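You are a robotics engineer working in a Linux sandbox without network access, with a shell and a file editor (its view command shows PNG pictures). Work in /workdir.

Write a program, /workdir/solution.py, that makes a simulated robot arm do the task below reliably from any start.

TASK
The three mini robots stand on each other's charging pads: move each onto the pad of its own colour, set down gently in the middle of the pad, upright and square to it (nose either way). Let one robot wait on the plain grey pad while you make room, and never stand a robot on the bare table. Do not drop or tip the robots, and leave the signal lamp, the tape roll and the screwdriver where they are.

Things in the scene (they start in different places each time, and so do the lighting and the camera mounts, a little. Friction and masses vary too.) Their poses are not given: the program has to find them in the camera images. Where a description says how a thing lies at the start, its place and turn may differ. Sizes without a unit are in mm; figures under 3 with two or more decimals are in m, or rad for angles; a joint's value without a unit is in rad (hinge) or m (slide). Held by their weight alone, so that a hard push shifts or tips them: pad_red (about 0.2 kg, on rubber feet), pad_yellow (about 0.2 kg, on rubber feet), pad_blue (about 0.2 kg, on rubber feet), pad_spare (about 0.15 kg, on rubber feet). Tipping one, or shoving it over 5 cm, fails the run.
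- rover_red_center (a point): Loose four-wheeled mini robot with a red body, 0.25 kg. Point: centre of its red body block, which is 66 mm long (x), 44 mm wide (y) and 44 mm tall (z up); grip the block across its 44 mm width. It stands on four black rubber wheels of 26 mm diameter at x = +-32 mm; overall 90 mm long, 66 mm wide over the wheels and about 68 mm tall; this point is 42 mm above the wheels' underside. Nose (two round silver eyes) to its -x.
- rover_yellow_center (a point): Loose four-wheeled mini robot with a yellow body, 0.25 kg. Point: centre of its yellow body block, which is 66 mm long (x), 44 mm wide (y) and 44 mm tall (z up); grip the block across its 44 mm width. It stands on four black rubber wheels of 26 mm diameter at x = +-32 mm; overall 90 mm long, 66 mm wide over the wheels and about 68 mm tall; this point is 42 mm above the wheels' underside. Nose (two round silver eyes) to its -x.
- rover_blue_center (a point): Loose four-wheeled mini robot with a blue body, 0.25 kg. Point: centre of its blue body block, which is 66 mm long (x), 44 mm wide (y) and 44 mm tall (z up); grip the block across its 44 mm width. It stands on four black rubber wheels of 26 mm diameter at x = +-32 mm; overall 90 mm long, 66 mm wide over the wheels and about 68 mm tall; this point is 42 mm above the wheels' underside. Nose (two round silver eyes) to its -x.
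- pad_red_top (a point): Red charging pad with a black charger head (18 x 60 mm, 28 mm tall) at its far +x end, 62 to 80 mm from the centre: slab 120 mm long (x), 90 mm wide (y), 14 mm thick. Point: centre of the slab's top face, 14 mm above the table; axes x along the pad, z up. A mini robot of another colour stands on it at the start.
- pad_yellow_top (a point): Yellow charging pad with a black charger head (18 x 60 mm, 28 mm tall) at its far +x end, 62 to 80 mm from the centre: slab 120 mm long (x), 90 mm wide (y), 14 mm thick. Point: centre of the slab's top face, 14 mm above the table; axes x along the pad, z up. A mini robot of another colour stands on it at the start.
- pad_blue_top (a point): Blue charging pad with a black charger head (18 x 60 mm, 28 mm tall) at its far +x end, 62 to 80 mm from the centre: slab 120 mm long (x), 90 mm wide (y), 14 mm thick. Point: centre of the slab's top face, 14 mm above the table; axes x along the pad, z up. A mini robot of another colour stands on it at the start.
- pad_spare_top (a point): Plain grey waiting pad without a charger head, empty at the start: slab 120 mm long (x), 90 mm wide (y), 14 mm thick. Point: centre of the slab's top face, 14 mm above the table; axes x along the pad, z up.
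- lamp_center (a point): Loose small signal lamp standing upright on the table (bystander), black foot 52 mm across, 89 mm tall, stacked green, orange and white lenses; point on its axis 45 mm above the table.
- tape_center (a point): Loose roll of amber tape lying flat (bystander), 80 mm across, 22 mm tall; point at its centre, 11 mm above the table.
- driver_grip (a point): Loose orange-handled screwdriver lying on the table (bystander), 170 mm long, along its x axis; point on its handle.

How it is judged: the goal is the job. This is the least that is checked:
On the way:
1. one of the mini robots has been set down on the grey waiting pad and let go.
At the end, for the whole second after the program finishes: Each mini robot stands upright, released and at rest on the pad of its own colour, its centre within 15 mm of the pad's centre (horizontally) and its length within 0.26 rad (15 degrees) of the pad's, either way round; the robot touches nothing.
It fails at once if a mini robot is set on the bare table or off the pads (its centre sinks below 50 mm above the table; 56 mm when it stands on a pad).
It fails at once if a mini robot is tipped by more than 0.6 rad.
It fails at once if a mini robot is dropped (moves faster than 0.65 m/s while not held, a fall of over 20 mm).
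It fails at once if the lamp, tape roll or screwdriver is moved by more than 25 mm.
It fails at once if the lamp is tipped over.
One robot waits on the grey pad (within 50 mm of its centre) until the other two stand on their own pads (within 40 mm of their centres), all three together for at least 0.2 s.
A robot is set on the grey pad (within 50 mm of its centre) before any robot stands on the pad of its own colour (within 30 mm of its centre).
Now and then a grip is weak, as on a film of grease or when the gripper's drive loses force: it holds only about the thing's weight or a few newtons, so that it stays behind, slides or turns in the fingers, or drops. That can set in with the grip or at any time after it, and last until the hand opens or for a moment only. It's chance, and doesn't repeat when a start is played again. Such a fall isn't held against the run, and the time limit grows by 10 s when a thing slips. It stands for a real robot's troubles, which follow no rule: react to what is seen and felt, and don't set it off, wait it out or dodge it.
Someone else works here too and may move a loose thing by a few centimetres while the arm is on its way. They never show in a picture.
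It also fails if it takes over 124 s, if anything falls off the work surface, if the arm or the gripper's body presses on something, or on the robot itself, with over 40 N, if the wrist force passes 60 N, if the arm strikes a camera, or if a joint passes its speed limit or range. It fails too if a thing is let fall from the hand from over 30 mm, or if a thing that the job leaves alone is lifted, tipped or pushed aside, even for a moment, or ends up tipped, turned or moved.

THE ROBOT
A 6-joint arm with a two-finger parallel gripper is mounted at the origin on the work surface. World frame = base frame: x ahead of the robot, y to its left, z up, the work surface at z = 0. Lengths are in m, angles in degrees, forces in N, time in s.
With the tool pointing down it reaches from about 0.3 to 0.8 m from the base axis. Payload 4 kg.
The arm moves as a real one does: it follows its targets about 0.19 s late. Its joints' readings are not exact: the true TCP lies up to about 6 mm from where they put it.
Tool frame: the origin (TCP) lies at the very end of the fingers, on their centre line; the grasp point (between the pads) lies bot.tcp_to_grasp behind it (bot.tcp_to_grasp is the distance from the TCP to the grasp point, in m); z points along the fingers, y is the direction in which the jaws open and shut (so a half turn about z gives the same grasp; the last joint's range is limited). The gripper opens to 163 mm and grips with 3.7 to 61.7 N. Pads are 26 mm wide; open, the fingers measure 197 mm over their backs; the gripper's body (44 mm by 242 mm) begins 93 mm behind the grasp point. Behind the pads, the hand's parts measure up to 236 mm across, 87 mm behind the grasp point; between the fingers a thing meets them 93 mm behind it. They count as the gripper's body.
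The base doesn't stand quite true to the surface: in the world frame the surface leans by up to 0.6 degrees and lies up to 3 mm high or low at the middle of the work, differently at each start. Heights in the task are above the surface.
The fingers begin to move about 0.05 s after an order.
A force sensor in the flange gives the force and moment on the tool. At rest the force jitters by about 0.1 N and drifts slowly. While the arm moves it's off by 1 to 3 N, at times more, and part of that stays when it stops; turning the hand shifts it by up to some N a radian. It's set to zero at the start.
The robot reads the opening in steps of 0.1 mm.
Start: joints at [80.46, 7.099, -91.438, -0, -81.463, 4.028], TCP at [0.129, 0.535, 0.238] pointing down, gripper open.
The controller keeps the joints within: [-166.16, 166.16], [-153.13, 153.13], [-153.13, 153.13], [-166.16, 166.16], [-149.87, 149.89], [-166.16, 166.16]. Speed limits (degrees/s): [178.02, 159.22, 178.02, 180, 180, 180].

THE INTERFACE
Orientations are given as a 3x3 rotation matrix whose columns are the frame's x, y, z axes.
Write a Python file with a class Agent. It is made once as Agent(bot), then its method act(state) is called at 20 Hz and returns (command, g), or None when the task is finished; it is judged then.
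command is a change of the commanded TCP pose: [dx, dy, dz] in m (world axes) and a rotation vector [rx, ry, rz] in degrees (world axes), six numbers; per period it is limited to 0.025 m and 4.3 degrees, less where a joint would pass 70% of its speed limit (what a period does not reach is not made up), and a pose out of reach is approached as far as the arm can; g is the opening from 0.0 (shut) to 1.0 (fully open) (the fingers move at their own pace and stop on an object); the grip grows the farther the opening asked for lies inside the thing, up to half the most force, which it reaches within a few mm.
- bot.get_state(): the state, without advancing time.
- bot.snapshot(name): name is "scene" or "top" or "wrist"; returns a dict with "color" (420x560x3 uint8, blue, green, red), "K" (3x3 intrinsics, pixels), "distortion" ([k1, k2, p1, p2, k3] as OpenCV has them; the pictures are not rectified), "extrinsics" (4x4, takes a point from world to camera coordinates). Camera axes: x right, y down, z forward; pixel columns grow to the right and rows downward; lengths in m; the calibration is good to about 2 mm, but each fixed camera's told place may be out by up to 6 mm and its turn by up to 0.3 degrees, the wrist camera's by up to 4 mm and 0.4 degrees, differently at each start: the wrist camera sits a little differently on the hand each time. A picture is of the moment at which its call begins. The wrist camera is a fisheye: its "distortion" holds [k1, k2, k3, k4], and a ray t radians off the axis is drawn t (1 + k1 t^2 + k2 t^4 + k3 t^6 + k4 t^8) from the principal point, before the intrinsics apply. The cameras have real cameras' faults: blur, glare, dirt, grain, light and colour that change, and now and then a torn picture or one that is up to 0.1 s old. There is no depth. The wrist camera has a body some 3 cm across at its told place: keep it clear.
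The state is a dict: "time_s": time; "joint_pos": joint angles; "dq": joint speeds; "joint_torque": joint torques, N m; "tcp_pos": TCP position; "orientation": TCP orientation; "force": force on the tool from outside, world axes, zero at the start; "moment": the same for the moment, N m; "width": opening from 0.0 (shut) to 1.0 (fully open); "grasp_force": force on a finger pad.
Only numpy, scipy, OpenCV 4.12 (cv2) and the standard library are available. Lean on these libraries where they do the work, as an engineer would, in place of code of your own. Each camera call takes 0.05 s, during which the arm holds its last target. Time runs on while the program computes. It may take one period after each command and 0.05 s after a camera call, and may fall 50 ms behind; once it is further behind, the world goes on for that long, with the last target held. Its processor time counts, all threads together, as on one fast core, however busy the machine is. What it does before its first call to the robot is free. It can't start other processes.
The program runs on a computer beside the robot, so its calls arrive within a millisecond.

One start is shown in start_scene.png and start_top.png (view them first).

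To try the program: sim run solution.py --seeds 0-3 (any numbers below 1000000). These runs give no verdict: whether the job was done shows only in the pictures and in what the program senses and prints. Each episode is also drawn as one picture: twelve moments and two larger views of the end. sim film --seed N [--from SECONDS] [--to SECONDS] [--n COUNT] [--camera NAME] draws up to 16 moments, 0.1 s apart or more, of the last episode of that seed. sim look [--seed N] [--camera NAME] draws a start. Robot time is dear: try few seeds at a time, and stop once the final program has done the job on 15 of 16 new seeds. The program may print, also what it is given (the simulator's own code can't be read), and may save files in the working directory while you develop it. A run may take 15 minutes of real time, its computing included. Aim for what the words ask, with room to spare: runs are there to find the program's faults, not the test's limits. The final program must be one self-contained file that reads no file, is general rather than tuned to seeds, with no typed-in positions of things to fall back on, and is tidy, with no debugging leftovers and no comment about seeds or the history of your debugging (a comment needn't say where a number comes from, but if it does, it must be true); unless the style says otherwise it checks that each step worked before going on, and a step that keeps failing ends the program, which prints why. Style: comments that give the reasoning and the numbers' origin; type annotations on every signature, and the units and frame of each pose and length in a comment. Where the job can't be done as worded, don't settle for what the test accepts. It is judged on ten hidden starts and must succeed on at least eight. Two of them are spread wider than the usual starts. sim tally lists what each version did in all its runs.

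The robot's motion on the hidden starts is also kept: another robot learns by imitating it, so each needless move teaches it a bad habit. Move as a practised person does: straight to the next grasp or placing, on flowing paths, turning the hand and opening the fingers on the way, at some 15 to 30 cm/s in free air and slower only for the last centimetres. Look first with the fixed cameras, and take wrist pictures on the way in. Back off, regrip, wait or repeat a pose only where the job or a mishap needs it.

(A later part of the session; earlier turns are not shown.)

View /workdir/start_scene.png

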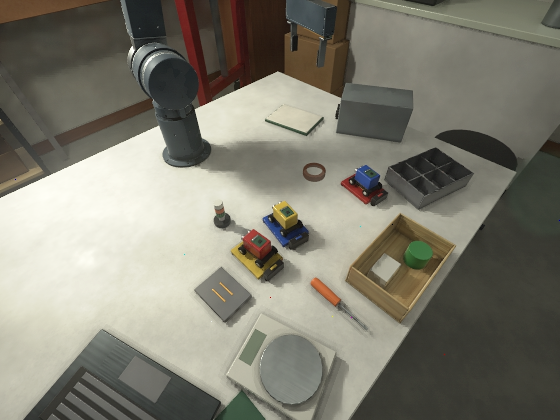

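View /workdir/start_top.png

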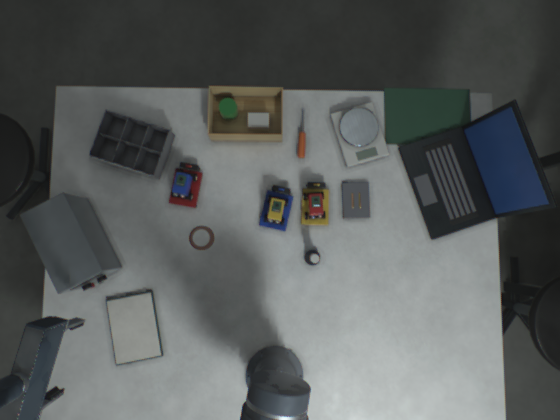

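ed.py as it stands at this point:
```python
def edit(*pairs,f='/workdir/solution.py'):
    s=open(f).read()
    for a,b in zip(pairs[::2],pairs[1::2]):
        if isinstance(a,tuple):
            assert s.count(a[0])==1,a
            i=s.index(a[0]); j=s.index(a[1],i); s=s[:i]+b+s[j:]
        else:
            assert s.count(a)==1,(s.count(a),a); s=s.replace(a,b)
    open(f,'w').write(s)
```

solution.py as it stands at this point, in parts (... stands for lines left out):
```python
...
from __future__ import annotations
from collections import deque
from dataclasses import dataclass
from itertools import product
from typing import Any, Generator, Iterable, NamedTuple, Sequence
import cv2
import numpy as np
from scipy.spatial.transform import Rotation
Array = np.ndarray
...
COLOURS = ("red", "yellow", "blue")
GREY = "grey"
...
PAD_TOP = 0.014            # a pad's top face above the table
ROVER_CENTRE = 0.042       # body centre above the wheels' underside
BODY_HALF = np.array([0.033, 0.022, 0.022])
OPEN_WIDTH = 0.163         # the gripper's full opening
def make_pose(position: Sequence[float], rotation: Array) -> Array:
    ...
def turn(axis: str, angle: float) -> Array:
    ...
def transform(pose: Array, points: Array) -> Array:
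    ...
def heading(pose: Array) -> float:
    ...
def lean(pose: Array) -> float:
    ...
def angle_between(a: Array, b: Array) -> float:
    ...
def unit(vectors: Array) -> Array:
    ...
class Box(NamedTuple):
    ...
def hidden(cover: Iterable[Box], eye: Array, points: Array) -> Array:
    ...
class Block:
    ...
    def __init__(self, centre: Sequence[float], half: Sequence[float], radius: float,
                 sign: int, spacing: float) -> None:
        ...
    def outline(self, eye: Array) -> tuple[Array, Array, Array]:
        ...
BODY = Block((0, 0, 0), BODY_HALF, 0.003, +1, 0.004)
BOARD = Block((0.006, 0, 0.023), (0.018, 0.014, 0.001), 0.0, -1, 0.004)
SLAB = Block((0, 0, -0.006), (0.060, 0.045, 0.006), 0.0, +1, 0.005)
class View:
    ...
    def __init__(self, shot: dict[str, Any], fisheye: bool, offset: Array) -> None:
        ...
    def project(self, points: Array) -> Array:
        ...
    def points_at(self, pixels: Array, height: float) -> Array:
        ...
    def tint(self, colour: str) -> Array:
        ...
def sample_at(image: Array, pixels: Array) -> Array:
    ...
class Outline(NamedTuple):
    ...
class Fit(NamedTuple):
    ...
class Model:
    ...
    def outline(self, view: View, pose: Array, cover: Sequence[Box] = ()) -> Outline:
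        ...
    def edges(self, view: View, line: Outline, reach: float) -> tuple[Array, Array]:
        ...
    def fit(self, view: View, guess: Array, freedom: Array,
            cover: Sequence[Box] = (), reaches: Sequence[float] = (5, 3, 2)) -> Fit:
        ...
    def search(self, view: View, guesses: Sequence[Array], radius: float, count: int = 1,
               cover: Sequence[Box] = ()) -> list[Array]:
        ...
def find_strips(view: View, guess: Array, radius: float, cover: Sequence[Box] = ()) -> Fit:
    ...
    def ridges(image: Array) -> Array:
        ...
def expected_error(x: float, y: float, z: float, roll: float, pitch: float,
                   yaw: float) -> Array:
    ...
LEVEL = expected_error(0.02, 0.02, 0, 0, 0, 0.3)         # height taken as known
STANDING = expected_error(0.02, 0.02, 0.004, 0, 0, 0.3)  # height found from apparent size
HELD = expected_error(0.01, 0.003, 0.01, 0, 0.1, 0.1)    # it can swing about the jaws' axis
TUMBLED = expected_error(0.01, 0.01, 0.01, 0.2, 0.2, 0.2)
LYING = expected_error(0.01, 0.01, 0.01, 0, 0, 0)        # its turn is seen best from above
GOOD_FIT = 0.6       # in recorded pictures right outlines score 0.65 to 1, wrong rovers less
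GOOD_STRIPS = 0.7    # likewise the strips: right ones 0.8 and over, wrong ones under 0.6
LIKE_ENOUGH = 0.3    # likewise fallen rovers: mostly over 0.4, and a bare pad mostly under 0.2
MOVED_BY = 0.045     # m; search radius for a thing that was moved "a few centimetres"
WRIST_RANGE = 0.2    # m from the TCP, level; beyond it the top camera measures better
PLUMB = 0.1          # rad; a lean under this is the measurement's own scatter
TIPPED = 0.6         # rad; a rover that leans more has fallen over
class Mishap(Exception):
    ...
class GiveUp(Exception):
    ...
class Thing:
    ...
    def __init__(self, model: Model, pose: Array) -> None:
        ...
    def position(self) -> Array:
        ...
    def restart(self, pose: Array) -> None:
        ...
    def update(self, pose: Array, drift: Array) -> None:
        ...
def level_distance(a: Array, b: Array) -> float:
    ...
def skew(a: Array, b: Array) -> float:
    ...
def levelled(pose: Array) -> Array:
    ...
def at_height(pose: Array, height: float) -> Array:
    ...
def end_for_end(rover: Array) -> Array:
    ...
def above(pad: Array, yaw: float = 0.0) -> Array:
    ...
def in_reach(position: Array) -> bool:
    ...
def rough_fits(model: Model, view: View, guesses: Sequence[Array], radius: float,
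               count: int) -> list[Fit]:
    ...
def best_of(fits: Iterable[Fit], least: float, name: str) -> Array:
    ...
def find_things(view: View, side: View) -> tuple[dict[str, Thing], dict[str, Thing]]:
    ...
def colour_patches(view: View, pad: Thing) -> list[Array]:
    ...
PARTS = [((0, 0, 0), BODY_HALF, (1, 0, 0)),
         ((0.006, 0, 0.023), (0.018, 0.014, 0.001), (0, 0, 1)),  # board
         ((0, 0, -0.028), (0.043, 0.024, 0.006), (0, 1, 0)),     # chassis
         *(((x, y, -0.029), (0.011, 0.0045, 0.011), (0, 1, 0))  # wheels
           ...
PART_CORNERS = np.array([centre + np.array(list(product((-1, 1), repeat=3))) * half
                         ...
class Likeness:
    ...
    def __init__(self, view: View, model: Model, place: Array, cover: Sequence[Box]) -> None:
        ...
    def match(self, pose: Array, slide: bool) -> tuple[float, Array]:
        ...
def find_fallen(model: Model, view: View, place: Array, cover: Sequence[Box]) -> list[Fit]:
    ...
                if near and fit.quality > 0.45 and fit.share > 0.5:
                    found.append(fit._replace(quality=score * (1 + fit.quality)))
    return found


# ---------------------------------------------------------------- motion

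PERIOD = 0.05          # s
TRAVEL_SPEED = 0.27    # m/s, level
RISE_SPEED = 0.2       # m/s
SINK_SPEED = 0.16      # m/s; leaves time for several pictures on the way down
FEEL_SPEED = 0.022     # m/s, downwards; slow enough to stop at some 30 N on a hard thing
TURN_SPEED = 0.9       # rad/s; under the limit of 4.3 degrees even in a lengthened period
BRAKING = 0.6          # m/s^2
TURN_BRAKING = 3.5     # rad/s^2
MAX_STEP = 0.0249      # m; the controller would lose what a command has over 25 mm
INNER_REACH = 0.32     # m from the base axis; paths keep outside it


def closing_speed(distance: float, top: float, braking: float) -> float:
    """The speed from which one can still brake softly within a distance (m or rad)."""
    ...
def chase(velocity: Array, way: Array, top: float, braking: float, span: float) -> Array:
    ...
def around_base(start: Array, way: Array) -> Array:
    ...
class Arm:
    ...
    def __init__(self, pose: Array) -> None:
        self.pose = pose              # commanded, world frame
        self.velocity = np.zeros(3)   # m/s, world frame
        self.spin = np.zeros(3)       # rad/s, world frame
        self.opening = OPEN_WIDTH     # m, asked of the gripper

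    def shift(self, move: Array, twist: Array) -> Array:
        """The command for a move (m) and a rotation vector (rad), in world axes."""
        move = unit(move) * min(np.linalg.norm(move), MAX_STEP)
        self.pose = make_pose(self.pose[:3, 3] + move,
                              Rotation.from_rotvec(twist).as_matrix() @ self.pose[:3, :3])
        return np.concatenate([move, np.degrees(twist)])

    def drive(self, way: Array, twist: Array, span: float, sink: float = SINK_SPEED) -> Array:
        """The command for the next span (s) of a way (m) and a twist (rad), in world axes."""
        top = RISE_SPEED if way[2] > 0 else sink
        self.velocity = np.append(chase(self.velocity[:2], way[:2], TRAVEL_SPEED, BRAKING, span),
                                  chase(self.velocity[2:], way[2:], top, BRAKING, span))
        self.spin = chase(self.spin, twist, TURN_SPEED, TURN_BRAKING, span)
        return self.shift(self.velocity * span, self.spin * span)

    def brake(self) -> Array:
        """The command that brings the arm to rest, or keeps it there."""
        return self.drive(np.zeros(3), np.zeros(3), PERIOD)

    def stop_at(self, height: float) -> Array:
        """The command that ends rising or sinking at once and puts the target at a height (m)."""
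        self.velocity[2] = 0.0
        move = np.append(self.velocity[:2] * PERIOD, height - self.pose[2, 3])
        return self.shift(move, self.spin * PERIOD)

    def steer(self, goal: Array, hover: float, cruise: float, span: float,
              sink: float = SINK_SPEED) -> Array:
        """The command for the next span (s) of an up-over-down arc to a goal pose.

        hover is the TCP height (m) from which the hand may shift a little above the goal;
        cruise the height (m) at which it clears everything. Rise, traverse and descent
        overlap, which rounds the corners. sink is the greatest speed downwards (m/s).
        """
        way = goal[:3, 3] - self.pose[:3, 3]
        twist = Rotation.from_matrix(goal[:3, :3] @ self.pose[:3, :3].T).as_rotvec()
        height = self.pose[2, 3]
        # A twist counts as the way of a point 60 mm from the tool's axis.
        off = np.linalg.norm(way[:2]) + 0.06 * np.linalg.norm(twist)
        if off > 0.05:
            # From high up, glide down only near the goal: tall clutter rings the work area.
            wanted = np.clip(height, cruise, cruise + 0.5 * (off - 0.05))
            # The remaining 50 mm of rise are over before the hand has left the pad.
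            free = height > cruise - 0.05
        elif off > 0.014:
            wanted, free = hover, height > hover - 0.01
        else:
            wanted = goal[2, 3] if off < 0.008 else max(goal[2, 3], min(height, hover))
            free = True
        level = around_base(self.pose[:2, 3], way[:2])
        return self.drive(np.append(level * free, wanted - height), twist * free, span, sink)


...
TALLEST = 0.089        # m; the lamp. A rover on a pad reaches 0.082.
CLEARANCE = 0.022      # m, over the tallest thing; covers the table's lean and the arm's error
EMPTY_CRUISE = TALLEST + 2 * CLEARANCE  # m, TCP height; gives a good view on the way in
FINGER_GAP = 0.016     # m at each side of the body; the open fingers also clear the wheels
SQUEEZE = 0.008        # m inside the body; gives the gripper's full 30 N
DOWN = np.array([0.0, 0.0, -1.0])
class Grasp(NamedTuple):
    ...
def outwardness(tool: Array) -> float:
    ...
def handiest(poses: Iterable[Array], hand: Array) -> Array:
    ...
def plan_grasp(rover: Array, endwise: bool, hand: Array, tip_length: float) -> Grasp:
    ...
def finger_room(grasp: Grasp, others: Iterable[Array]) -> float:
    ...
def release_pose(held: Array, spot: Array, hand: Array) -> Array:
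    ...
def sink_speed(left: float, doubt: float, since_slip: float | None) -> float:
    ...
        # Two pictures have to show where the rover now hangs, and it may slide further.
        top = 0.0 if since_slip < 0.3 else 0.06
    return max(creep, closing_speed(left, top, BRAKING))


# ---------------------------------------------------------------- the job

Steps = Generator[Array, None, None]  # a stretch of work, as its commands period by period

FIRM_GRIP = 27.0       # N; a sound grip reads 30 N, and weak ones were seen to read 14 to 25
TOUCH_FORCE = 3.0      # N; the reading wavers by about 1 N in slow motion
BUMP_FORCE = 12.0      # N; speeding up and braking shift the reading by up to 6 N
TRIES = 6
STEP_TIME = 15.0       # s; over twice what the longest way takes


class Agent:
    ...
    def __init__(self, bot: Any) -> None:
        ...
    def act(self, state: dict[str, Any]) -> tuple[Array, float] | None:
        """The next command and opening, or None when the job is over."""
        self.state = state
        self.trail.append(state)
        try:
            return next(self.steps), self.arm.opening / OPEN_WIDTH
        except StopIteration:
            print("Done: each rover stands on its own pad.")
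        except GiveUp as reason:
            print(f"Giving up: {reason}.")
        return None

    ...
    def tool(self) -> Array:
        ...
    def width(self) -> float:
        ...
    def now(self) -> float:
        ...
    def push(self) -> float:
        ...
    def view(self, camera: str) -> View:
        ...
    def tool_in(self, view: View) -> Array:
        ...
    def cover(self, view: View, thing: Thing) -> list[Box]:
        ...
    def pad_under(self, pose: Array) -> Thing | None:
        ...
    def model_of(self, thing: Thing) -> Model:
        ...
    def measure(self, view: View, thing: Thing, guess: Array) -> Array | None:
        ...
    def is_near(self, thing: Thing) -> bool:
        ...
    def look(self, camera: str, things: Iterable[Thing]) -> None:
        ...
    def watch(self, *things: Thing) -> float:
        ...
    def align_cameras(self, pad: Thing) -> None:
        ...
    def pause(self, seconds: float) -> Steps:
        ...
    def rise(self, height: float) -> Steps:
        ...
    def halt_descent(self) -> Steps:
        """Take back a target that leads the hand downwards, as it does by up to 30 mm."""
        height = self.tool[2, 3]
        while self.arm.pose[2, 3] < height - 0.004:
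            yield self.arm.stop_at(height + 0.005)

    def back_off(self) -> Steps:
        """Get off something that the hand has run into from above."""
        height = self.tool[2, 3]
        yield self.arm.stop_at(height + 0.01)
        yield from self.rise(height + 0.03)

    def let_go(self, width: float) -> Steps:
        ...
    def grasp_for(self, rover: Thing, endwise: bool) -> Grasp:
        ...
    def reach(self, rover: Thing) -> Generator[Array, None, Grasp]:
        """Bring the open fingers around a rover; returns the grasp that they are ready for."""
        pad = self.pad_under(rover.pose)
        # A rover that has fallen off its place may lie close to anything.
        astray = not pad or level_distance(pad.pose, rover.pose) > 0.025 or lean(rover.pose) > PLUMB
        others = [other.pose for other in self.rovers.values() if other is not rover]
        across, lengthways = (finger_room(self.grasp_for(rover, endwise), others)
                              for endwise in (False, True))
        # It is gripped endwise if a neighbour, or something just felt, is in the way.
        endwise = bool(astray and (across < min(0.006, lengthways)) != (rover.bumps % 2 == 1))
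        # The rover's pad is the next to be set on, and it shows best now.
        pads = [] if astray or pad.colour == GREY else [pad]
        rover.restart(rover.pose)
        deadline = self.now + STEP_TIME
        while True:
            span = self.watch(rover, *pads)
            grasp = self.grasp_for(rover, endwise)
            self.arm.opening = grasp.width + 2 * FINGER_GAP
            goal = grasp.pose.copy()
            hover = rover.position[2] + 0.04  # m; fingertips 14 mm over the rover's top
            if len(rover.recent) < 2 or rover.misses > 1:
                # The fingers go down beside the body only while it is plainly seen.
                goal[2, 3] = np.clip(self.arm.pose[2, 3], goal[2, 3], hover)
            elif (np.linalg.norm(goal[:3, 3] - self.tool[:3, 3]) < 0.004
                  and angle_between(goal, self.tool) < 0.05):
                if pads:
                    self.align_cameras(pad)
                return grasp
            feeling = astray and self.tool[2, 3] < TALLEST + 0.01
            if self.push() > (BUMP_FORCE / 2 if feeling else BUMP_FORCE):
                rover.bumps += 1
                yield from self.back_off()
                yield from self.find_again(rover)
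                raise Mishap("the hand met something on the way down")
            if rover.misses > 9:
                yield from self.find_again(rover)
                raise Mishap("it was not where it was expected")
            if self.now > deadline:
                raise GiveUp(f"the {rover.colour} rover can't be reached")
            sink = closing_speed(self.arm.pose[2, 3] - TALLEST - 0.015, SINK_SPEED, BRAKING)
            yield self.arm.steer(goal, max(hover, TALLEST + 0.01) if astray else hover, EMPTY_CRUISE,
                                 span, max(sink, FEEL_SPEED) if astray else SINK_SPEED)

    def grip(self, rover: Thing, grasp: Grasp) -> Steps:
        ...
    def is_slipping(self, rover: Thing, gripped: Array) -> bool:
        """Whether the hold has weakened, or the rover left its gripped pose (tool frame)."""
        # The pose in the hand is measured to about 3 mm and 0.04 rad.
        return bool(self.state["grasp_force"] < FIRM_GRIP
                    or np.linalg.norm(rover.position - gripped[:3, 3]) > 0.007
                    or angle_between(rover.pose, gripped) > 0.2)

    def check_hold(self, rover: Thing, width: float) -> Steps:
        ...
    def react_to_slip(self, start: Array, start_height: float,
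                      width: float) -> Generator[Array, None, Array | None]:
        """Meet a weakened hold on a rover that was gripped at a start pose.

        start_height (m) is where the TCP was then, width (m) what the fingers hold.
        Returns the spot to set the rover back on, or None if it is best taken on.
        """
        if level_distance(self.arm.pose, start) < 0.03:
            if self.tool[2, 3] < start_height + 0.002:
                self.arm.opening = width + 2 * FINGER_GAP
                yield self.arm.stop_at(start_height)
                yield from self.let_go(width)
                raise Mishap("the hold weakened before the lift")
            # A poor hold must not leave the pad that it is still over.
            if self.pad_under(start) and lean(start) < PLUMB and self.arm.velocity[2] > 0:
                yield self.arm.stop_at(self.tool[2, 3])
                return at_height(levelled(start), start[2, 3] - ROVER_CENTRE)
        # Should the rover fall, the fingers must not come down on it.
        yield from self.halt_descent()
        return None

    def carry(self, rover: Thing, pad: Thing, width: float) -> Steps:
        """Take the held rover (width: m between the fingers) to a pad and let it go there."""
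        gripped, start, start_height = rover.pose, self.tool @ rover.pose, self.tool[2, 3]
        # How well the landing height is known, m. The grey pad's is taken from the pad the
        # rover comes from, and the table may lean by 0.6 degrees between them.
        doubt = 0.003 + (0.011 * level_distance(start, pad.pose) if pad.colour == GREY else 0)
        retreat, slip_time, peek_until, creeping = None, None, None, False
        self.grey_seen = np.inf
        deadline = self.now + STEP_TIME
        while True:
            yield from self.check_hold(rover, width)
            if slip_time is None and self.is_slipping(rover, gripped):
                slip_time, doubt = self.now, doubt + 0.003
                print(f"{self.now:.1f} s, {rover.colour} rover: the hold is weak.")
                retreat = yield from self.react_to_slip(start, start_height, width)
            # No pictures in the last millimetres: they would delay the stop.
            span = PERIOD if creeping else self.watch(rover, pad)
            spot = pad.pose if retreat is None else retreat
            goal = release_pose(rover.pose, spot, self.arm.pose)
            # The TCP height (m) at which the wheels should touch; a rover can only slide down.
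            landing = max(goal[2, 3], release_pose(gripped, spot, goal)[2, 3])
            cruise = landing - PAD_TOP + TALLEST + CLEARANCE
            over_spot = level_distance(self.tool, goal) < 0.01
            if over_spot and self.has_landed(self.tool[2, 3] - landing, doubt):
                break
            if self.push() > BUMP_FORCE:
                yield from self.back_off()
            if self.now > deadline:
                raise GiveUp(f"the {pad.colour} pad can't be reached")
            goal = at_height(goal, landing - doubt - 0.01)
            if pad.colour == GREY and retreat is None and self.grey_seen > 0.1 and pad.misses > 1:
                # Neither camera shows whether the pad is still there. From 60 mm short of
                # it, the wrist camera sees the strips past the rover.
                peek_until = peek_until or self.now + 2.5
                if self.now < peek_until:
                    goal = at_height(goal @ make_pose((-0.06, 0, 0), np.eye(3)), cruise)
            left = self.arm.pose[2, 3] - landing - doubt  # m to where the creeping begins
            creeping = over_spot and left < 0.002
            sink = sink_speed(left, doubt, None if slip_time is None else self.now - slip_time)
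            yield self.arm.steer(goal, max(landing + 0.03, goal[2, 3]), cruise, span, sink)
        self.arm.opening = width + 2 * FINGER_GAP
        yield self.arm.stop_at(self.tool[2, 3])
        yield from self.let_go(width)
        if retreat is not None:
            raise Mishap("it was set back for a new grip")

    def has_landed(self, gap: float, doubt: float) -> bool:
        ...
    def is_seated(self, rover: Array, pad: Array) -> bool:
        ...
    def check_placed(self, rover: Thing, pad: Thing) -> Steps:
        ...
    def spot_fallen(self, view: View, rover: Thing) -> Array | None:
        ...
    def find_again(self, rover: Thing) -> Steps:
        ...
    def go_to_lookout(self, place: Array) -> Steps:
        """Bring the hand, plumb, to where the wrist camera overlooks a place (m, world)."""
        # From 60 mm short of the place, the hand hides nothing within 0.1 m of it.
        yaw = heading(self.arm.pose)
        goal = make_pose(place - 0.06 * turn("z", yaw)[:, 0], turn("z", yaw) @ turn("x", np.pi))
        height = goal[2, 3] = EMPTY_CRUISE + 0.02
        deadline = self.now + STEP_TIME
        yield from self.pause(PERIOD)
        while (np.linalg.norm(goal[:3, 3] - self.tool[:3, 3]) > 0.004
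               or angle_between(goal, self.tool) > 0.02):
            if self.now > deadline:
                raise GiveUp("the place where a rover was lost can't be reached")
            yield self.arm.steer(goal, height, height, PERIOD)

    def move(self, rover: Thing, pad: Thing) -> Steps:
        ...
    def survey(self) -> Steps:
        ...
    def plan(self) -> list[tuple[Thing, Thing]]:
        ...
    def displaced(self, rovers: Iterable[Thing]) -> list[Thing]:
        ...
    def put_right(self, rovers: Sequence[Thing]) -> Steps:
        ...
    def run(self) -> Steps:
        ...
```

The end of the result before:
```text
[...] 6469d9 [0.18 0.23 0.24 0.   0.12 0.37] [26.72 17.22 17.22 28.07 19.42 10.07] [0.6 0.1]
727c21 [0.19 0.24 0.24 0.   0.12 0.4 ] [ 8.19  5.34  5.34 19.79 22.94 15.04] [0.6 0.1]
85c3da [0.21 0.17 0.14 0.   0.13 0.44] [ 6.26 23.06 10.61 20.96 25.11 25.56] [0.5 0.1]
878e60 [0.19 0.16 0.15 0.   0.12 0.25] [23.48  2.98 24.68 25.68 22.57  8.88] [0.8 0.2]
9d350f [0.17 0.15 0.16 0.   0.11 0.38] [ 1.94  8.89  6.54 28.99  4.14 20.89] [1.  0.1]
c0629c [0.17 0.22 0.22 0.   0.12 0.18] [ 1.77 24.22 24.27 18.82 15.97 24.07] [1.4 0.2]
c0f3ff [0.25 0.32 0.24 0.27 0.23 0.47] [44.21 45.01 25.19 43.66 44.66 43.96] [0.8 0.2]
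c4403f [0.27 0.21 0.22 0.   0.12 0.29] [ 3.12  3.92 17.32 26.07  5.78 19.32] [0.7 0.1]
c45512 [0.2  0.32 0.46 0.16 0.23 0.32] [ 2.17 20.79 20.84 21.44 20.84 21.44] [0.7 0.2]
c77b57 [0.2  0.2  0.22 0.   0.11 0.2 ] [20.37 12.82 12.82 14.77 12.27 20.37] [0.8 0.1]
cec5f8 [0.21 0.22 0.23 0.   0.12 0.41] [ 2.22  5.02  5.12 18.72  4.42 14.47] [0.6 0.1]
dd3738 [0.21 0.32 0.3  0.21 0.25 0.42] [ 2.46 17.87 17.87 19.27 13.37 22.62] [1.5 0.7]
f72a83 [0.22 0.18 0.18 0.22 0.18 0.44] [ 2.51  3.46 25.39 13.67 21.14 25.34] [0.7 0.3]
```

```bash
cd /workdir; python3 - <<'E'
from ed import edit
edit('''        self.spin = chase(self.spin, twist, TURN_SPEED, TURN_BRAKING, span)
''','''        self.spin = chase(self.spin, twist, TURN_SPEED, TURN_BRAKING, span)
        # The last joint has to make the hand's turn less the turn of the arm's base.
        x, y = self.pose[:2, 3]
        base_rate = (x * self.velocity[1] - y * self.velocity[0]) / (x * x + y * y)
        self.spin[2] = np.clip(self.spin[2], base_rate - WRIST_RATE, base_rate + WRIST_RATE)
''',
"BRAKING = 0.6          # m/s^2\n","WRIST_RATE = 1.15      # rad/s; likewise under the controller's 70% of the last joint's limit\nBRAKING = 0.6          # m/s^2\n",
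'''        self.opening = OPEN_WIDTH     # m, asked of the gripper
''','''        self.opening = OPEN_WIDTH     # m, asked of the gripper
        self.past: deque = deque(maxlen=8)  # the latest commanded poses

    def resync(self, measured: Array) -> None:
        """At rest, adopt the measured pose if the controller has cut a command short."""
        self.past.append(self.pose)
        resting = len(self.past) == self.past.maxlen and all(
            is_close(pose, self.pose, 0.0015, 0.01) for pose in self.past)
        if resting and not is_close(measured, self.pose, 0.003, 0.015):
            self.pose = measured
''',
'def unit(','''def is_close(a: Array, b: Array, distance: float, angle: float) -> bool:
    """Whether two poses agree to within a distance (m) and an angle (rad)."""
    return bool(np.linalg.norm(a[:3, 3] - b[:3, 3]) < distance and angle_between(a, b) < angle)


def unit(''',
"        self.trail.append(state)\n","        self.trail.append(state)\n        self.arm.resync(self.tool)\n",
('    def stop_at(','    def steer('),'''    def stop_at(self, height: float) -> Steps:
        """End rising or sinking at once, and take the target back to a height (m)."""
        self.velocity[2] = 0.0
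        while abs(height - self.pose[2, 3]) > 1e-4:
            # Steps of 18 mm keep the elbow under the controller's speed cap.
            step = np.clip(height - self.pose[2, 3], -0.018, 0.018)
            yield self.shift(np.append(self.velocity[:2] * PERIOD, step), self.spin * PERIOD)

''',
"Steps = Generator[Array, None, None]  # a stretch of work, as its commands period by period\n\n","",
"PERIOD = 0.05          # s\n","Steps = Generator[Array, None, None]  # a stretch of work, as its commands period by period\n\nPERIOD = 0.05          # s\n",
'''        while self.arm.pose[2, 3] < height - 0.004:
            yield self.arm.stop_at(height + 0.005)''','''        if self.arm.pose[2, 3] < height - 0.004:
            yield from self.arm.stop_at(height + 0.003)''',
'''        yield self.arm.stop_at(height + 0.01)
        yield from self.rise(height + 0.03)
''','''        yield from self.arm.stop_at(height + 0.01)
        yield from self.rise(height + 0.03)
        yield from self.pause(0.4)  # lets the target resync, in case that was the cause
''',
"yield self.arm.stop_at(start_height)","yield from self.arm.stop_at(start_height)",
"                yield self.arm.stop_at(self.tool[2, 3])","                yield from self.arm.stop_at(self.tool[2, 3] + 0.01)",
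"        yield self.arm.stop_at(self.tool[2, 3])","        yield from self.arm.stop_at(self.tool[2, 3])",
'''            elif (np.linalg.norm(goal[:3, 3] - self.tool[:3, 3]) < 0.004
                  and angle_between(goal, self.tool) < 0.05):''','''            elif is_close(goal, self.tool, 0.004, 0.05):''',
'''        while (np.linalg.norm(goal[:3, 3] - self.tool[:3, 3]) > 0.004
               or angle_between(goal, self.tool) > 0.02):''','''        while not is_close(goal, self.tool, 0.004, 0.02):''',
'''        return bool(self.state["grasp_force"] < FIRM_GRIP
                    or np.linalg.norm(rover.position - gripped[:3, 3]) > 0.007
                    or angle_between(rover.pose, gripped) > 0.2)''','''        return (self.state["grasp_force"] < FIRM_GRIP
                or not is_close(rover.pose, gripped, 0.007, 0.2))''')
E
sed -n '/^# -* things/,$p' solution.py | head -420 >/dev/null; awk 'length>100{print FILENAME": "FNR": "length}' solution.py; python3 -m pyflakes solution.py 2>/dev/null; sed -n '/^class Agent/,$p' solution.py
```

```text
solution.py: 924: 101
solution.py: 961: 101
solution.py: 1097: 101
class Agent:
    """Runs the job as one generator that yields a command each period."""

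    def __init__(self, bot: Any) -> None:
        self.bot = bot
        self.state = bot.get_state()
        self.arm = Arm(self.tool)
        self.trail: deque = deque([self.state], maxlen=12)  # the latest states
        self.pads: dict[str, Thing] = {}
        self.rovers: dict[str, Thing] = {}
        self.held: Thing | None = None
        self.tick = 0
        # Corrections (m, world) that bring the fixed cameras in line with the wrist camera.
        self.offsets = {camera: np.zeros(3) for camera in ("top", "scene", "wrist")}
        self.aligned = False
        self.knocked = False     # whether a falling rover may have hit another
        self.side_view = False   # whether the scene camera can be trusted with the grey pad
        self.grey_seen = np.inf  # m; how near the hand was when the grey pad last showed
        # The tool's pose in the wrist camera's frame; it ties a picture to the hand.
        self.mount = self.view("wrist").from_world @ self.tool
        self.steps = self.run()

    def act(self, state: dict[str, Any]) -> tuple[Array, float] | None:
        """The next command and opening, or None when the job is over."""
        self.state = state
        self.trail.append(state)
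        self.arm.resync(self.tool)
        try:
            return next(self.steps), self.arm.opening / OPEN_WIDTH
        except StopIteration:
            print("Done: each rover stands on its own pad.")
        except GiveUp as reason:
            print(f"Giving up: {reason}.")
        return None

    # ------------------------------------------------------------ senses

    @property
    def tool(self) -> Array:
        """The measured TCP pose."""
        return make_pose(self.state["tcp_pos"], self.state["orientation"])

    @property
    def width(self) -> float:
        """The measured opening, m."""
        return self.state["width"] * OPEN_WIDTH

    @property
    def now(self) -> float:
        """The time, s."""
        return self.state["time_s"]

    def push(self) -> float:
        """The upward force (N) on the tool over its recent level, which drifts."""
        forces = [state["force"][2] for state in self.trail]
        return float(forces[-1] - np.median(forces))

    def view(self, camera: str) -> View:
        """A new picture."""
        return View(self.bot.snapshot(camera), camera == "wrist", self.offsets[camera])

    def tool_in(self, view: View) -> Array:
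        """The TCP pose at which a picture was taken."""
        return np.linalg.inv(view.from_world) @ self.mount if view.fisheye else self.tool

    def cover(self, view: View, thing: Thing) -> list[Box]:
        """What may hide a thing in a picture: the hand and the other rovers (sizes in m)."""
        tool, jaw = self.tool_in(view), self.width / 2
        boxes = [Box(tool, (-0.022, -0.121, -0.2), (0.022, 0.121, -0.11)),
                 Box(tool, (-0.013, jaw, -0.11), (0.013, jaw + 0.018, 0)),
                 Box(tool, (-0.013, -jaw - 0.018, -0.11), (0.013, -jaw, 0))]
        for rover in self.rovers.values():
            if rover is not thing:
                pose = tool @ rover.pose if rover is self.held else rover.pose
                boxes += [Box(pose, (-0.046, -0.034, -0.042), (0.046, 0.034, -0.016)),
                          Box(pose, (-0.038, -0.023, -0.022), (0.034, 0.023, 0.026))]
        return boxes

    def pad_under(self, pose: Array) -> Thing | None:
        """The pad under a rover at a pose, if any."""
        pad = min(self.pads.values(), key=lambda pad: level_distance(pad.pose, pose))
        return pad if level_distance(pad.pose, pose) < 0.045 else None

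    def model_of(self, thing: Thing) -> Model:
        """A thing's model; a loose rover's knows that its body blends with its own pad."""
        pad = self.pads[thing.colour]
        if thing is pad or thing is self.held:
            return thing.model
        return Model(thing.colour, thing.model.blocks,
                     [Box(pad.pose, (-0.066, -0.051, -PAD_TOP), (0.066, 0.051, 0))])  # 6 mm to spare

    def measure(self, view: View, thing: Thing, guess: Array) -> Array | None:
        """A thing's pose in a picture, at the guess or around it; None if it doesn't show."""
        model, cover = self.model_of(thing), self.cover(view, thing)
        if thing.colour == GREY:
            fit = find_strips(view, guess, MOVED_BY, cover)
            return fit.pose if fit.quality > GOOD_STRIPS and fit.share > 0.6 else None
        if thing is self.held:
            freedom = HELD if abs(thing.pose[1, 1]) > 0.7 else TUMBLED
        elif lean(guess) > PLUMB:
            freedom = LYING if lean(guess) > TIPPED else TUMBLED
        else:
            # Height comes only from wrist pictures that no carried rover obstructs.
            guess = levelled(guess)
            freedom = STANDING if view.fisheye and not self.held else LEVEL
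        is_pad = thing is self.pads[thing.colour]
        loose = view.fisheye and not is_pad and thing is not self.held
        fit = model.fit(view, guess, freedom, cover)
        # A pad that was slid along one of its edges still fits with two sides.
        if fit.quality < (0.9 if is_pad else 0.8):
            # It may have been moved or turned, or its nose mistaken after a fall.
            turned = [make_pose(guess[:3, 3], turn("z", yaw) @ guess[:3, :3])
                      for yaw in ((0,) if freedom is LYING else (0, -0.25, 0.25))]
            turned += [end_for_end(guess)] if loose else []
            for pose in model.search(view, turned, MOVED_BY, 1, cover):
                other = model.fit(view, pose, freedom, cover)
                near = np.linalg.norm(other.pose[:3, 3] - guess[:3, 3]) < 2 * MOVED_BY
                if near and other.quality > fit.quality + 0.1 and other.share > 0.25:
                    fit = other
        if fit.quality < 0.7 and loose and freedom is STANDING:
            # It may lean, with a wheel off the pad.
            other = model.fit(view, fit.pose, TUMBLED, cover, reaches=(5, 4, 3, 2))
            if other.quality > fit.quality + 0.15:
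                fit = other
        # In glare, less evidence does to confirm that a thing is still where it just was.
        stays = thing.recent and np.linalg.norm(fit.pose[:3, 3] - guess[:3, 3]) < 0.003
        return fit.pose if fit.quality > (0.45 if stays else GOOD_FIT) and fit.share > 0.25 else None

    def is_near(self, thing: Thing) -> bool:
        """Whether a thing is close enough to the hand to be worth a picture."""
        return thing is self.held or level_distance(thing.pose, self.tool) < WRIST_RANGE

    def look(self, camera: str, things: Iterable[Thing]) -> None:
        """Update the things that are near the hand from a new picture."""
        view = self.view(camera)
        tool = self.tool_in(view)
        drift = tool[:3, 3] - self.trail[max(len(self.trail) - 3, 0)]["tcp_pos"]
        for thing in filter(self.is_near, things):
            frame = tool if thing is self.held else np.eye(4)
            pose = self.measure(view, thing, frame @ thing.pose)
            if pose is None:
                thing.misses += 1
                continue
            thing.update(np.linalg.inv(frame) @ pose,
                         drift * (view.fisheye and thing is not self.held))
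            if thing.colour == GREY:
                self.grey_seen = level_distance(thing.pose, tool)

    def watch(self, *things: Thing) -> float:
        """Look at things every other period; returns the time (s) the next command covers."""
        if not any(map(self.is_near, things)):
            return PERIOD
        self.tick = (self.tick + 1) % 4
        grey = self.pads[GREY]
        if self.tick == 2 and self.side_view and grey in things and self.is_near(grey):
            # A carried rover hides the strips from the wrist camera, but not from the side.
            self.look("scene", [grey])
        elif self.tick % 2 == 0:
            self.look("wrist", things)
        # A picture holds the arm's target for a period. The commands before and after
        # make that up by half each, which keeps the speed even.
        return 1.5 * PERIOD

    def align_cameras(self, pad: Thing) -> None:
        """Correct the fixed cameras, and what only they saw, by a pad the wrist measured."""
        offset = pad.position - pad.surveyed[:3, 3]
        # The errors of the top camera and the arm add up to 18 mm at most.
        if self.aligned or not pad.recent or np.linalg.norm(offset[:2]) > 0.018:
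            return
        self.aligned = True
        for camera in ("top", "scene"):
            self.offsets[camera] = self.offsets[camera] + offset
        for thing in (*self.pads.values(), *self.rovers.values()):
            if thing.pose is thing.surveyed:
                thing.restart(make_pose(offset, np.eye(3)) @ thing.pose)

    # ------------------------------------------------------------ steps

    def pause(self, seconds: float) -> Steps:
        """Come to rest for a time (s)."""
        until = self.now + seconds
        while self.now < until:
            yield self.arm.brake()

    def rise(self, height: float) -> Steps:
        """Move the TCP straight up to at least a height (m)."""
        deadline = self.now + STEP_TIME
        while self.tool[2, 3] < height - 0.005:
            if self.now > deadline:
                raise GiveUp("the hand doesn't rise")
            way = np.array([0, 0, max(height - self.arm.pose[2, 3], 0.0)])
            yield self.arm.drive(way, np.zeros(3), PERIOD)

    def halt_descent(self) -> Steps:
        """Take back a target that leads the hand downwards, as it does by up to 30 mm."""
        height = self.tool[2, 3]
        if self.arm.pose[2, 3] < height - 0.004:
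            yield from self.arm.stop_at(height + 0.003)

    def back_off(self) -> Steps:
        """Get off something that the hand has run into from above."""
        height = self.tool[2, 3]
        yield from self.arm.stop_at(height + 0.01)
        yield from self.rise(height + 0.03)
        yield from self.pause(0.4)  # lets the target resync, in case that was the cause

    def let_go(self, width: float) -> Steps:
        """Open the fingers clear of a body of some width (m)."""
        self.arm.opening = width + 2 * FINGER_GAP
        if self.held:
            self.held.restart(self.tool @ self.held.pose)
            self.held = None
        deadline = self.now + 2.0
        while self.width < width + FINGER_GAP / 2:
            if self.now > deadline:
                raise GiveUp("the fingers don't open")
            yield self.arm.brake()

    def grasp_for(self, rover: Thing, endwise: bool) -> Grasp:
        """The grasp for a rover as it is now thought to lie."""
        pose = rover.pose if lean(rover.pose) > PLUMB else levelled(rover.pose)
        return plan_grasp(pose, endwise, self.arm.pose, self.bot.tcp_to_grasp)

    def reach(self, rover: Thing) -> Generator[Array, None, Grasp]:
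        """Bring the open fingers around a rover; returns the grasp that they are ready for."""
        pad = self.pad_under(rover.pose)
        # A rover that has fallen off its place may lie close to anything.
        astray = not pad or level_distance(pad.pose, rover.pose) > 0.025 or lean(rover.pose) > PLUMB
        others = [other.pose for other in self.rovers.values() if other is not rover]
        across, lengthways = (finger_room(self.grasp_for(rover, endwise), others)
                              for endwise in (False, True))
        # It is gripped endwise if a neighbour, or something just felt, is in the way.
        endwise = bool(astray and (across < min(0.006, lengthways)) != (rover.bumps % 2 == 1))
        # The rover's pad is the next to be set on, and it shows best now.
        pads = [] if astray or pad.colour == GREY else [pad]
        rover.restart(rover.pose)
        deadline = self.now + STEP_TIME
        while True:
            span = self.watch(rover, *pads)
            grasp = self.grasp_for(rover, endwise)
            self.arm.opening = grasp.width + 2 * FINGER_GAP
            goal = grasp.pose.copy()
            hover = rover.position[2] + 0.04  # m; fingertips 14 mm over the rover's top
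            if len(rover.recent) < 2 or rover.misses > 1:
                # The fingers go down beside the body only while it is plainly seen.
                goal[2, 3] = np.clip(self.arm.pose[2, 3], goal[2, 3], hover)
            elif is_close(goal, self.tool, 0.004, 0.05):
                if pads:
                    self.align_cameras(pad)
                return grasp
            feeling = astray and self.tool[2, 3] < TALLEST + 0.01
            if self.push() > (BUMP_FORCE / 2 if feeling else BUMP_FORCE):
                rover.bumps += 1
                yield from self.back_off()
                yield from self.find_again(rover)
                raise Mishap("the hand met something on the way down")
            if rover.misses > 9:
                yield from self.find_again(rover)
                raise Mishap("it was not where it was expected")
            if self.now > deadline:
                raise GiveUp(f"the {rover.colour} rover can't be reached")
            sink = closing_speed(self.arm.pose[2, 3] - TALLEST - 0.015, SINK_SPEED, BRAKING)
            yield self.arm.steer(goal, max(hover, TALLEST + 0.01) if astray else hover, EMPTY_CRUISE,
                                 span, max(sink, FEEL_SPEED) if astray else SINK_SPEED)

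    def grip(self, rover: Thing, grasp: Grasp) -> Steps:
        """Close on a rover, and check the hold by force and opening."""
        self.arm.opening = grasp.width - SQUEEZE
        goal, deadline = grasp.pose.copy(), self.now + 0.5  # closing takes 0.3 s
        # Sinking on after the fingers have met the body would press it onto the pad.
        height = goal[2, 3] = max(goal[2, 3], self.tool[2, 3] - 0.0015)
        while self.state["grasp_force"] < FIRM_GRIP or abs(self.width - grasp.width) > 0.005:
            if self.now > deadline:
                problem = f"no firm hold ({self.state['grasp_force']:.0f} N at {self.width:.3f} m)"
                yield from self.let_go(grasp.width)
                raise Mishap(problem)
            yield self.arm.steer(goal, height, height, PERIOD)
        self.held = rover
        rover.restart(np.linalg.inv(self.tool) @ rover.pose)
        self.look("wrist", [rover])
        self.tick = 0
        # The rover's height, measured just as the next rover's will be, gives its pad's.
        standing = self.tool @ rover.pose
        pad = self.pad_under(standing)
        if pad and lean(standing) < PLUMB:
            pad.restart(at_height(pad.pose, standing[2, 3] - ROVER_CENTRE))

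    def is_slipping(self, rover: Thing, gripped: Array) -> bool:
        """Whether the hold has weakened, or the rover left its gripped pose (tool frame)."""
        # The pose in the hand is measured to about 3 mm and 0.04 rad.
        return (self.state["grasp_force"] < FIRM_GRIP
                or not is_close(rover.pose, gripped, 0.007, 0.2))

    def check_hold(self, rover: Thing, width: float) -> Steps:
        """If the fingers have closed past a rover of some width (m): open them and find it."""
        if self.state["grasp_force"] < 1.0 and self.width < width - 0.002:
            self.arm.opening = width + 2 * FINGER_GAP
            yield from self.halt_descent()
            yield from self.let_go(width)
            yield from self.find_again(rover)
            raise Mishap("it slipped out of the fingers")

    def react_to_slip(self, start: Array, start_height: float,
                      width: float) -> Generator[Array, None, Array | None]:
        """Meet a weakened hold on a rover that was gripped at a start pose.

        start_height (m) is where the TCP was then, width (m) what the fingers hold.
        Returns the spot to set the rover back on, or None if it is best taken on.
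        """
        if level_distance(self.arm.pose, start) < 0.03:
            if self.tool[2, 3] < start_height + 0.002:
                self.arm.opening = width + 2 * FINGER_GAP
                yield from self.arm.stop_at(start_height)
                yield from self.let_go(width)
                raise Mishap("the hold weakened before the lift")
            # A poor hold must not leave the pad that it is still over.
            if self.pad_under(start) and lean(start) < PLUMB and self.arm.velocity[2] > 0:
                yield from self.arm.stop_at(self.tool[2, 3] + 0.01)
                return at_height(levelled(start), start[2, 3] - ROVER_CENTRE)
        # Should the rover fall, the fingers must not come down on it.
        yield from self.halt_descent()
        return None

    def carry(self, rover: Thing, pad: Thing, width: float) -> Steps:
        """Take the held rover (width: m between the fingers) to a pad and let it go there."""
        gripped, start, start_height = rover.pose, self.tool @ rover.pose, self.tool[2, 3]
        # How well the landing height is known, m. The grey pad's is taken from the pad the
        # rover comes from, and the table may lean by 0.6 degrees between them.
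        doubt = 0.003 + (0.011 * level_distance(start, pad.pose) if pad.colour == GREY else 0)
        retreat, slip_time, peek_until, creeping = None, None, None, False
        self.grey_seen = np.inf
        deadline = self.now + STEP_TIME
        while True:
            yield from self.check_hold(rover, width)
            if slip_time is None and self.is_slipping(rover, gripped):
                slip_time, doubt = self.now, doubt + 0.003
                print(f"{self.now:.1f} s, {rover.colour} rover: the hold is weak.")
                retreat = yield from self.react_to_slip(start, start_height, width)
            # No pictures in the last millimetres: they would delay the stop.
            span = PERIOD if creeping else self.watch(rover, pad)
            spot = pad.pose if retreat is None else retreat
            goal = release_pose(rover.pose, spot, self.arm.pose)
            # The TCP height (m) at which the wheels should touch; a rover can only slide down.
            landing = max(goal[2, 3], release_pose(gripped, spot, goal)[2, 3])
            cruise = landing - PAD_TOP + TALLEST + CLEARANCE
            over_spot = level_distance(self.tool, goal) < 0.01
            if over_spot and self.has_landed(self.tool[2, 3] - landing, doubt):
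                break
            if self.push() > BUMP_FORCE:
                yield from self.back_off()
            if self.now > deadline:
                raise GiveUp(f"the {pad.colour} pad can't be reached")
            goal = at_height(goal, landing - doubt - 0.01)
            if pad.colour == GREY and retreat is None and self.grey_seen > 0.1 and pad.misses > 1:
                # Neither camera shows whether the pad is still there. From 60 mm short of
                # it, the wrist camera sees the strips past the rover.
                peek_until = peek_until or self.now + 2.5
                if self.now < peek_until:
                    goal = at_height(goal @ make_pose((-0.06, 0, 0), np.eye(3)), cruise)
            left = self.arm.pose[2, 3] - landing - doubt  # m to where the creeping begins
            creeping = over_spot and left < 0.002
            sink = sink_speed(left, doubt, None if slip_time is None else self.now - slip_time)
            yield self.arm.steer(goal, max(landing + 0.03, goal[2, 3]), cruise, span, sink)
        self.arm.opening = width + 2 * FINGER_GAP
        yield from self.arm.stop_at(self.tool[2, 3])
        yield from self.let_go(width)
        if retreat is not None:
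            raise Mishap("it was set back for a new grip")

    def has_landed(self, gap: float, doubt: float) -> bool:
        """Whether the wheels touch, a gap (m) above a landing height known to a doubt (m)."""
        if abs(gap) < doubt + 0.005:
            return self.push() > TOUCH_FORCE
        # Well past that height with no force, it stands and slides in a weak grip.
        return gap < 0 or gap < 0.02 and self.push() > BUMP_FORCE

    def is_seated(self, rover: Array, pad: Array) -> bool:
        """Whether a rover stands squarely in a pad's middle, with room to spare."""
        return level_distance(rover, pad) < 0.01 and skew(rover, pad) < 0.15 and lean(rover) < 0.15

    def check_placed(self, rover: Thing, pad: Thing) -> Steps:
        """Make sure in a picture that the rover just let go stands well on the pad."""
        if pad.colour == GREY:
            # Only the touch has told this pad's height.
            pad.restart(at_height(pad.pose, rover.position[2] - ROVER_CENTRE))
        rover.restart(at_height(levelled(rover.pose), above(pad.pose)[2, 3]))
        for _ in range(3):
            self.look("wrist", [rover])
            if rover.recent and self.is_seated(rover.pose, pad.pose):
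                self.tick = 0
                return
            yield self.arm.brake()
        if not rover.recent:
            yield from self.find_again(rover)
        if not self.is_seated(rover.pose, pad.pose):
            raise Mishap(f"it doesn't stand in the middle of the {pad.colour} pad yet")

    def spot_fallen(self, view: View, rover: Thing) -> Array | None:
        """The pose of a lost rover in a picture, if it shows."""
        beneath, own_pad = self.pad_under(rover.pose), self.pads[rover.colour]
        if beneath and view.fisheye and lean(rover.pose) < TIPPED:
            # Most often it has stayed on, or dropped straight onto, the pad below.
            guess = at_height(levelled(rover.pose), above(beneath.pose)[2, 3])
            pose = self.measure(view, rover, guess)
            if pose is not None and level_distance(pose, beneath.pose) < 0.015:
                return pose
        if view.fisheye and self.is_near(own_pad):
            # The rover is told from its own pad by that pad's pose, and may have shoved it.
            pose = self.measure(view, own_pad, own_pad.pose)
            if pose is not None:
                own_pad.restart(at_height(pose, own_pad.position[2]))
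        places = sorted([*colour_patches(view, own_pad), own_pad.position],
                        key=lambda place: np.linalg.norm(place - rover.position))
        fits = []
        for place in places[:3]:
            fits += find_fallen(self.model_of(rover), view, place, self.cover(view, rover))
            if any(fit.quality > 0.8 for fit in fits):
                break
        best = max(fits, key=lambda fit: fit.quality, default=None)
        return best.pose if best and best.quality > LIKE_ENOUGH else None

    def find_again(self, rover: Thing) -> Steps:
        """Find a rover that fell or was lost from sight."""
        rover.restart(rover.pose)
        if rover.position[2] > TALLEST + 0.01:
            # It fell from high up. The hand has run on and may hide it; by the time the
            # hand is back, the rover has come to rest.
            self.knocked = True
            yield from self.go_to_lookout(rover.position)
        else:
            yield from self.pause(0.1)
        # The fixed cameras only tell where to look: a grasp needs the wrist camera's pose.
        for camera in ("wrist", "wrist", "scene", "wrist", "top", "wrist") * 2:
            pose = self.spot_fallen(self.view(camera), rover)
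            if pose is not None:
                rover.restart(pose)
                if camera == "wrist":
                    return
            yield from self.go_to_lookout(rover.position)
        raise GiveUp(f"the {rover.colour} rover is not to be found in a pose it can be gripped in")

    def go_to_lookout(self, place: Array) -> Steps:
        """Bring the hand, plumb, to where the wrist camera overlooks a place (m, world)."""
        # From 60 mm short of the place, the hand hides nothing within 0.1 m of it.
        yaw = heading(self.arm.pose)
        goal = make_pose(place - 0.06 * turn("z", yaw)[:, 0], turn("z", yaw) @ turn("x", np.pi))
        height = goal[2, 3] = EMPTY_CRUISE + 0.02
        deadline = self.now + STEP_TIME
        yield from self.pause(PERIOD)
        while not is_close(goal, self.tool, 0.004, 0.02):
            if self.now > deadline:
                raise GiveUp("the place where a rover was lost can't be reached")
            yield self.arm.steer(goal, height, height, PERIOD)

    def move(self, rover: Thing, pad: Thing) -> Steps:
        """Move a rover onto a pad, trying again after a mishap."""
        for _ in range(TRIES):
            try:
                grasp = yield from self.reach(rover)
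                yield from self.grip(rover, grasp)
                yield from self.carry(rover, pad, grasp.width)
                yield from self.check_placed(rover, pad)
                return
            except Mishap as mishap:
                print(f"{self.now:.1f} s, {rover.colour} rover: {mishap}.")
        yield from self.rise(EMPTY_CRUISE)
        raise GiveUp(f"{TRIES} tries to move the {rover.colour} rover failed")

    def survey(self) -> Steps:
        """Find everything with the fixed cameras; a faulty picture is taken again."""
        for attempt in range(TRIES):
            top, side = self.view("top"), self.view("scene")
            try:
                self.pads, self.rovers = find_things(top, side)
                break
            except Mishap as mishap:
                if attempt == TRIES - 1:
                    raise GiveUp(str(mishap)) from None
            yield self.arm.brake()
        # The scene camera is made to agree with the top camera on the grey pad.
        grey = self.pads[GREY]
        seen = self.measure(side, grey, grey.pose)
        if seen is not None:
            self.side_view, self.offsets["scene"] = True, grey.position - seen[:3, 3]

    def plan(self) -> list[tuple[Thing, Thing]]:
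        """The four moves (rover, pad); of the three possible orders, the shortest."""
        under = {colour: self.pad_under(rover.pose) for colour, rover in self.rovers.items()}
        if set(under.values()) != {self.pads[colour] for colour in COLOURS}:
            raise GiveUp("the rovers don't stand on one coloured pad each")
        grey, plans = self.pads[GREY], []
        for first in COLOURS:
            # Each move frees the pad that the next rover belongs on.
            second = under[first].colour
            third = under[second].colour
            moves = [(first, grey), *((c, self.pads[c]) for c in (second, third, first))]
            sources = [under[first], under[second], under[third], grey]
            stops = [self.tool] + [pad.pose for source, (_, target) in zip(sources, moves)
                                   for pad in (source, target)]
            plans.append((sum(map(level_distance, stops, stops[1:])), moves))
        moves = min(plans, key=lambda plan: plan[0])[1]
        return [(self.rovers[colour], pad) for colour, pad in moves]

    def displaced(self, rovers: Iterable[Thing]) -> list[Thing]:
        """Which of some rovers no longer stand in the middle of their own pads."""
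        wrist, top = self.view("wrist"), self.view("top")
        off = []
        for rover in rovers:
            pad, sightings = self.pads[rover.colour], []
            for view in (wrist, top) if self.is_near(pad) else (top,):
                # Measuring both in one picture cancels that camera's own error.
                poses = [self.measure(view, thing, thing.pose) for thing in (rover, pad)]
                if all(pose is not None for pose in poses):
                    sightings.append(poses)
            if sightings and not any(self.is_seated(*poses) for poses in sightings):
                rover.restart(sightings[0][0])
                pad.restart(sightings[0][1])
                off.append(rover)
            elif not sightings and self.knocked:
                # Usually the arm just hides it, but after a fall it may be gone.
                off.append(rover)
        self.knocked = False
        return off

    def put_right(self, rovers: Sequence[Thing]) -> Steps:
        """Look at some placed rovers from above, and re-place those that were disturbed."""
        for _ in range(TRIES):
            yield from self.rise(EMPTY_CRUISE)
            off = self.displaced(rovers)
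            if not off:
                return
            for rover in off:
                yield from self.move(rover, self.pads[rover.colour])
        raise GiveUp("the rovers don't stay in the middle of their pads")

    def run(self) -> Steps:
        """The whole job."""
        yield from self.survey()
        *first_moves, last_move = self.plan()
        for rover, pad in first_moves:
            yield from self.move(rover, pad)
        if self.knocked:
            # The waiting rover may leave the grey pad only while the others are in place.
            yield from self.put_right([rover for rover, _ in first_moves[1:]])
        yield from self.move(*last_move)
        yield from self.put_right(list(self.rovers.values()))
```

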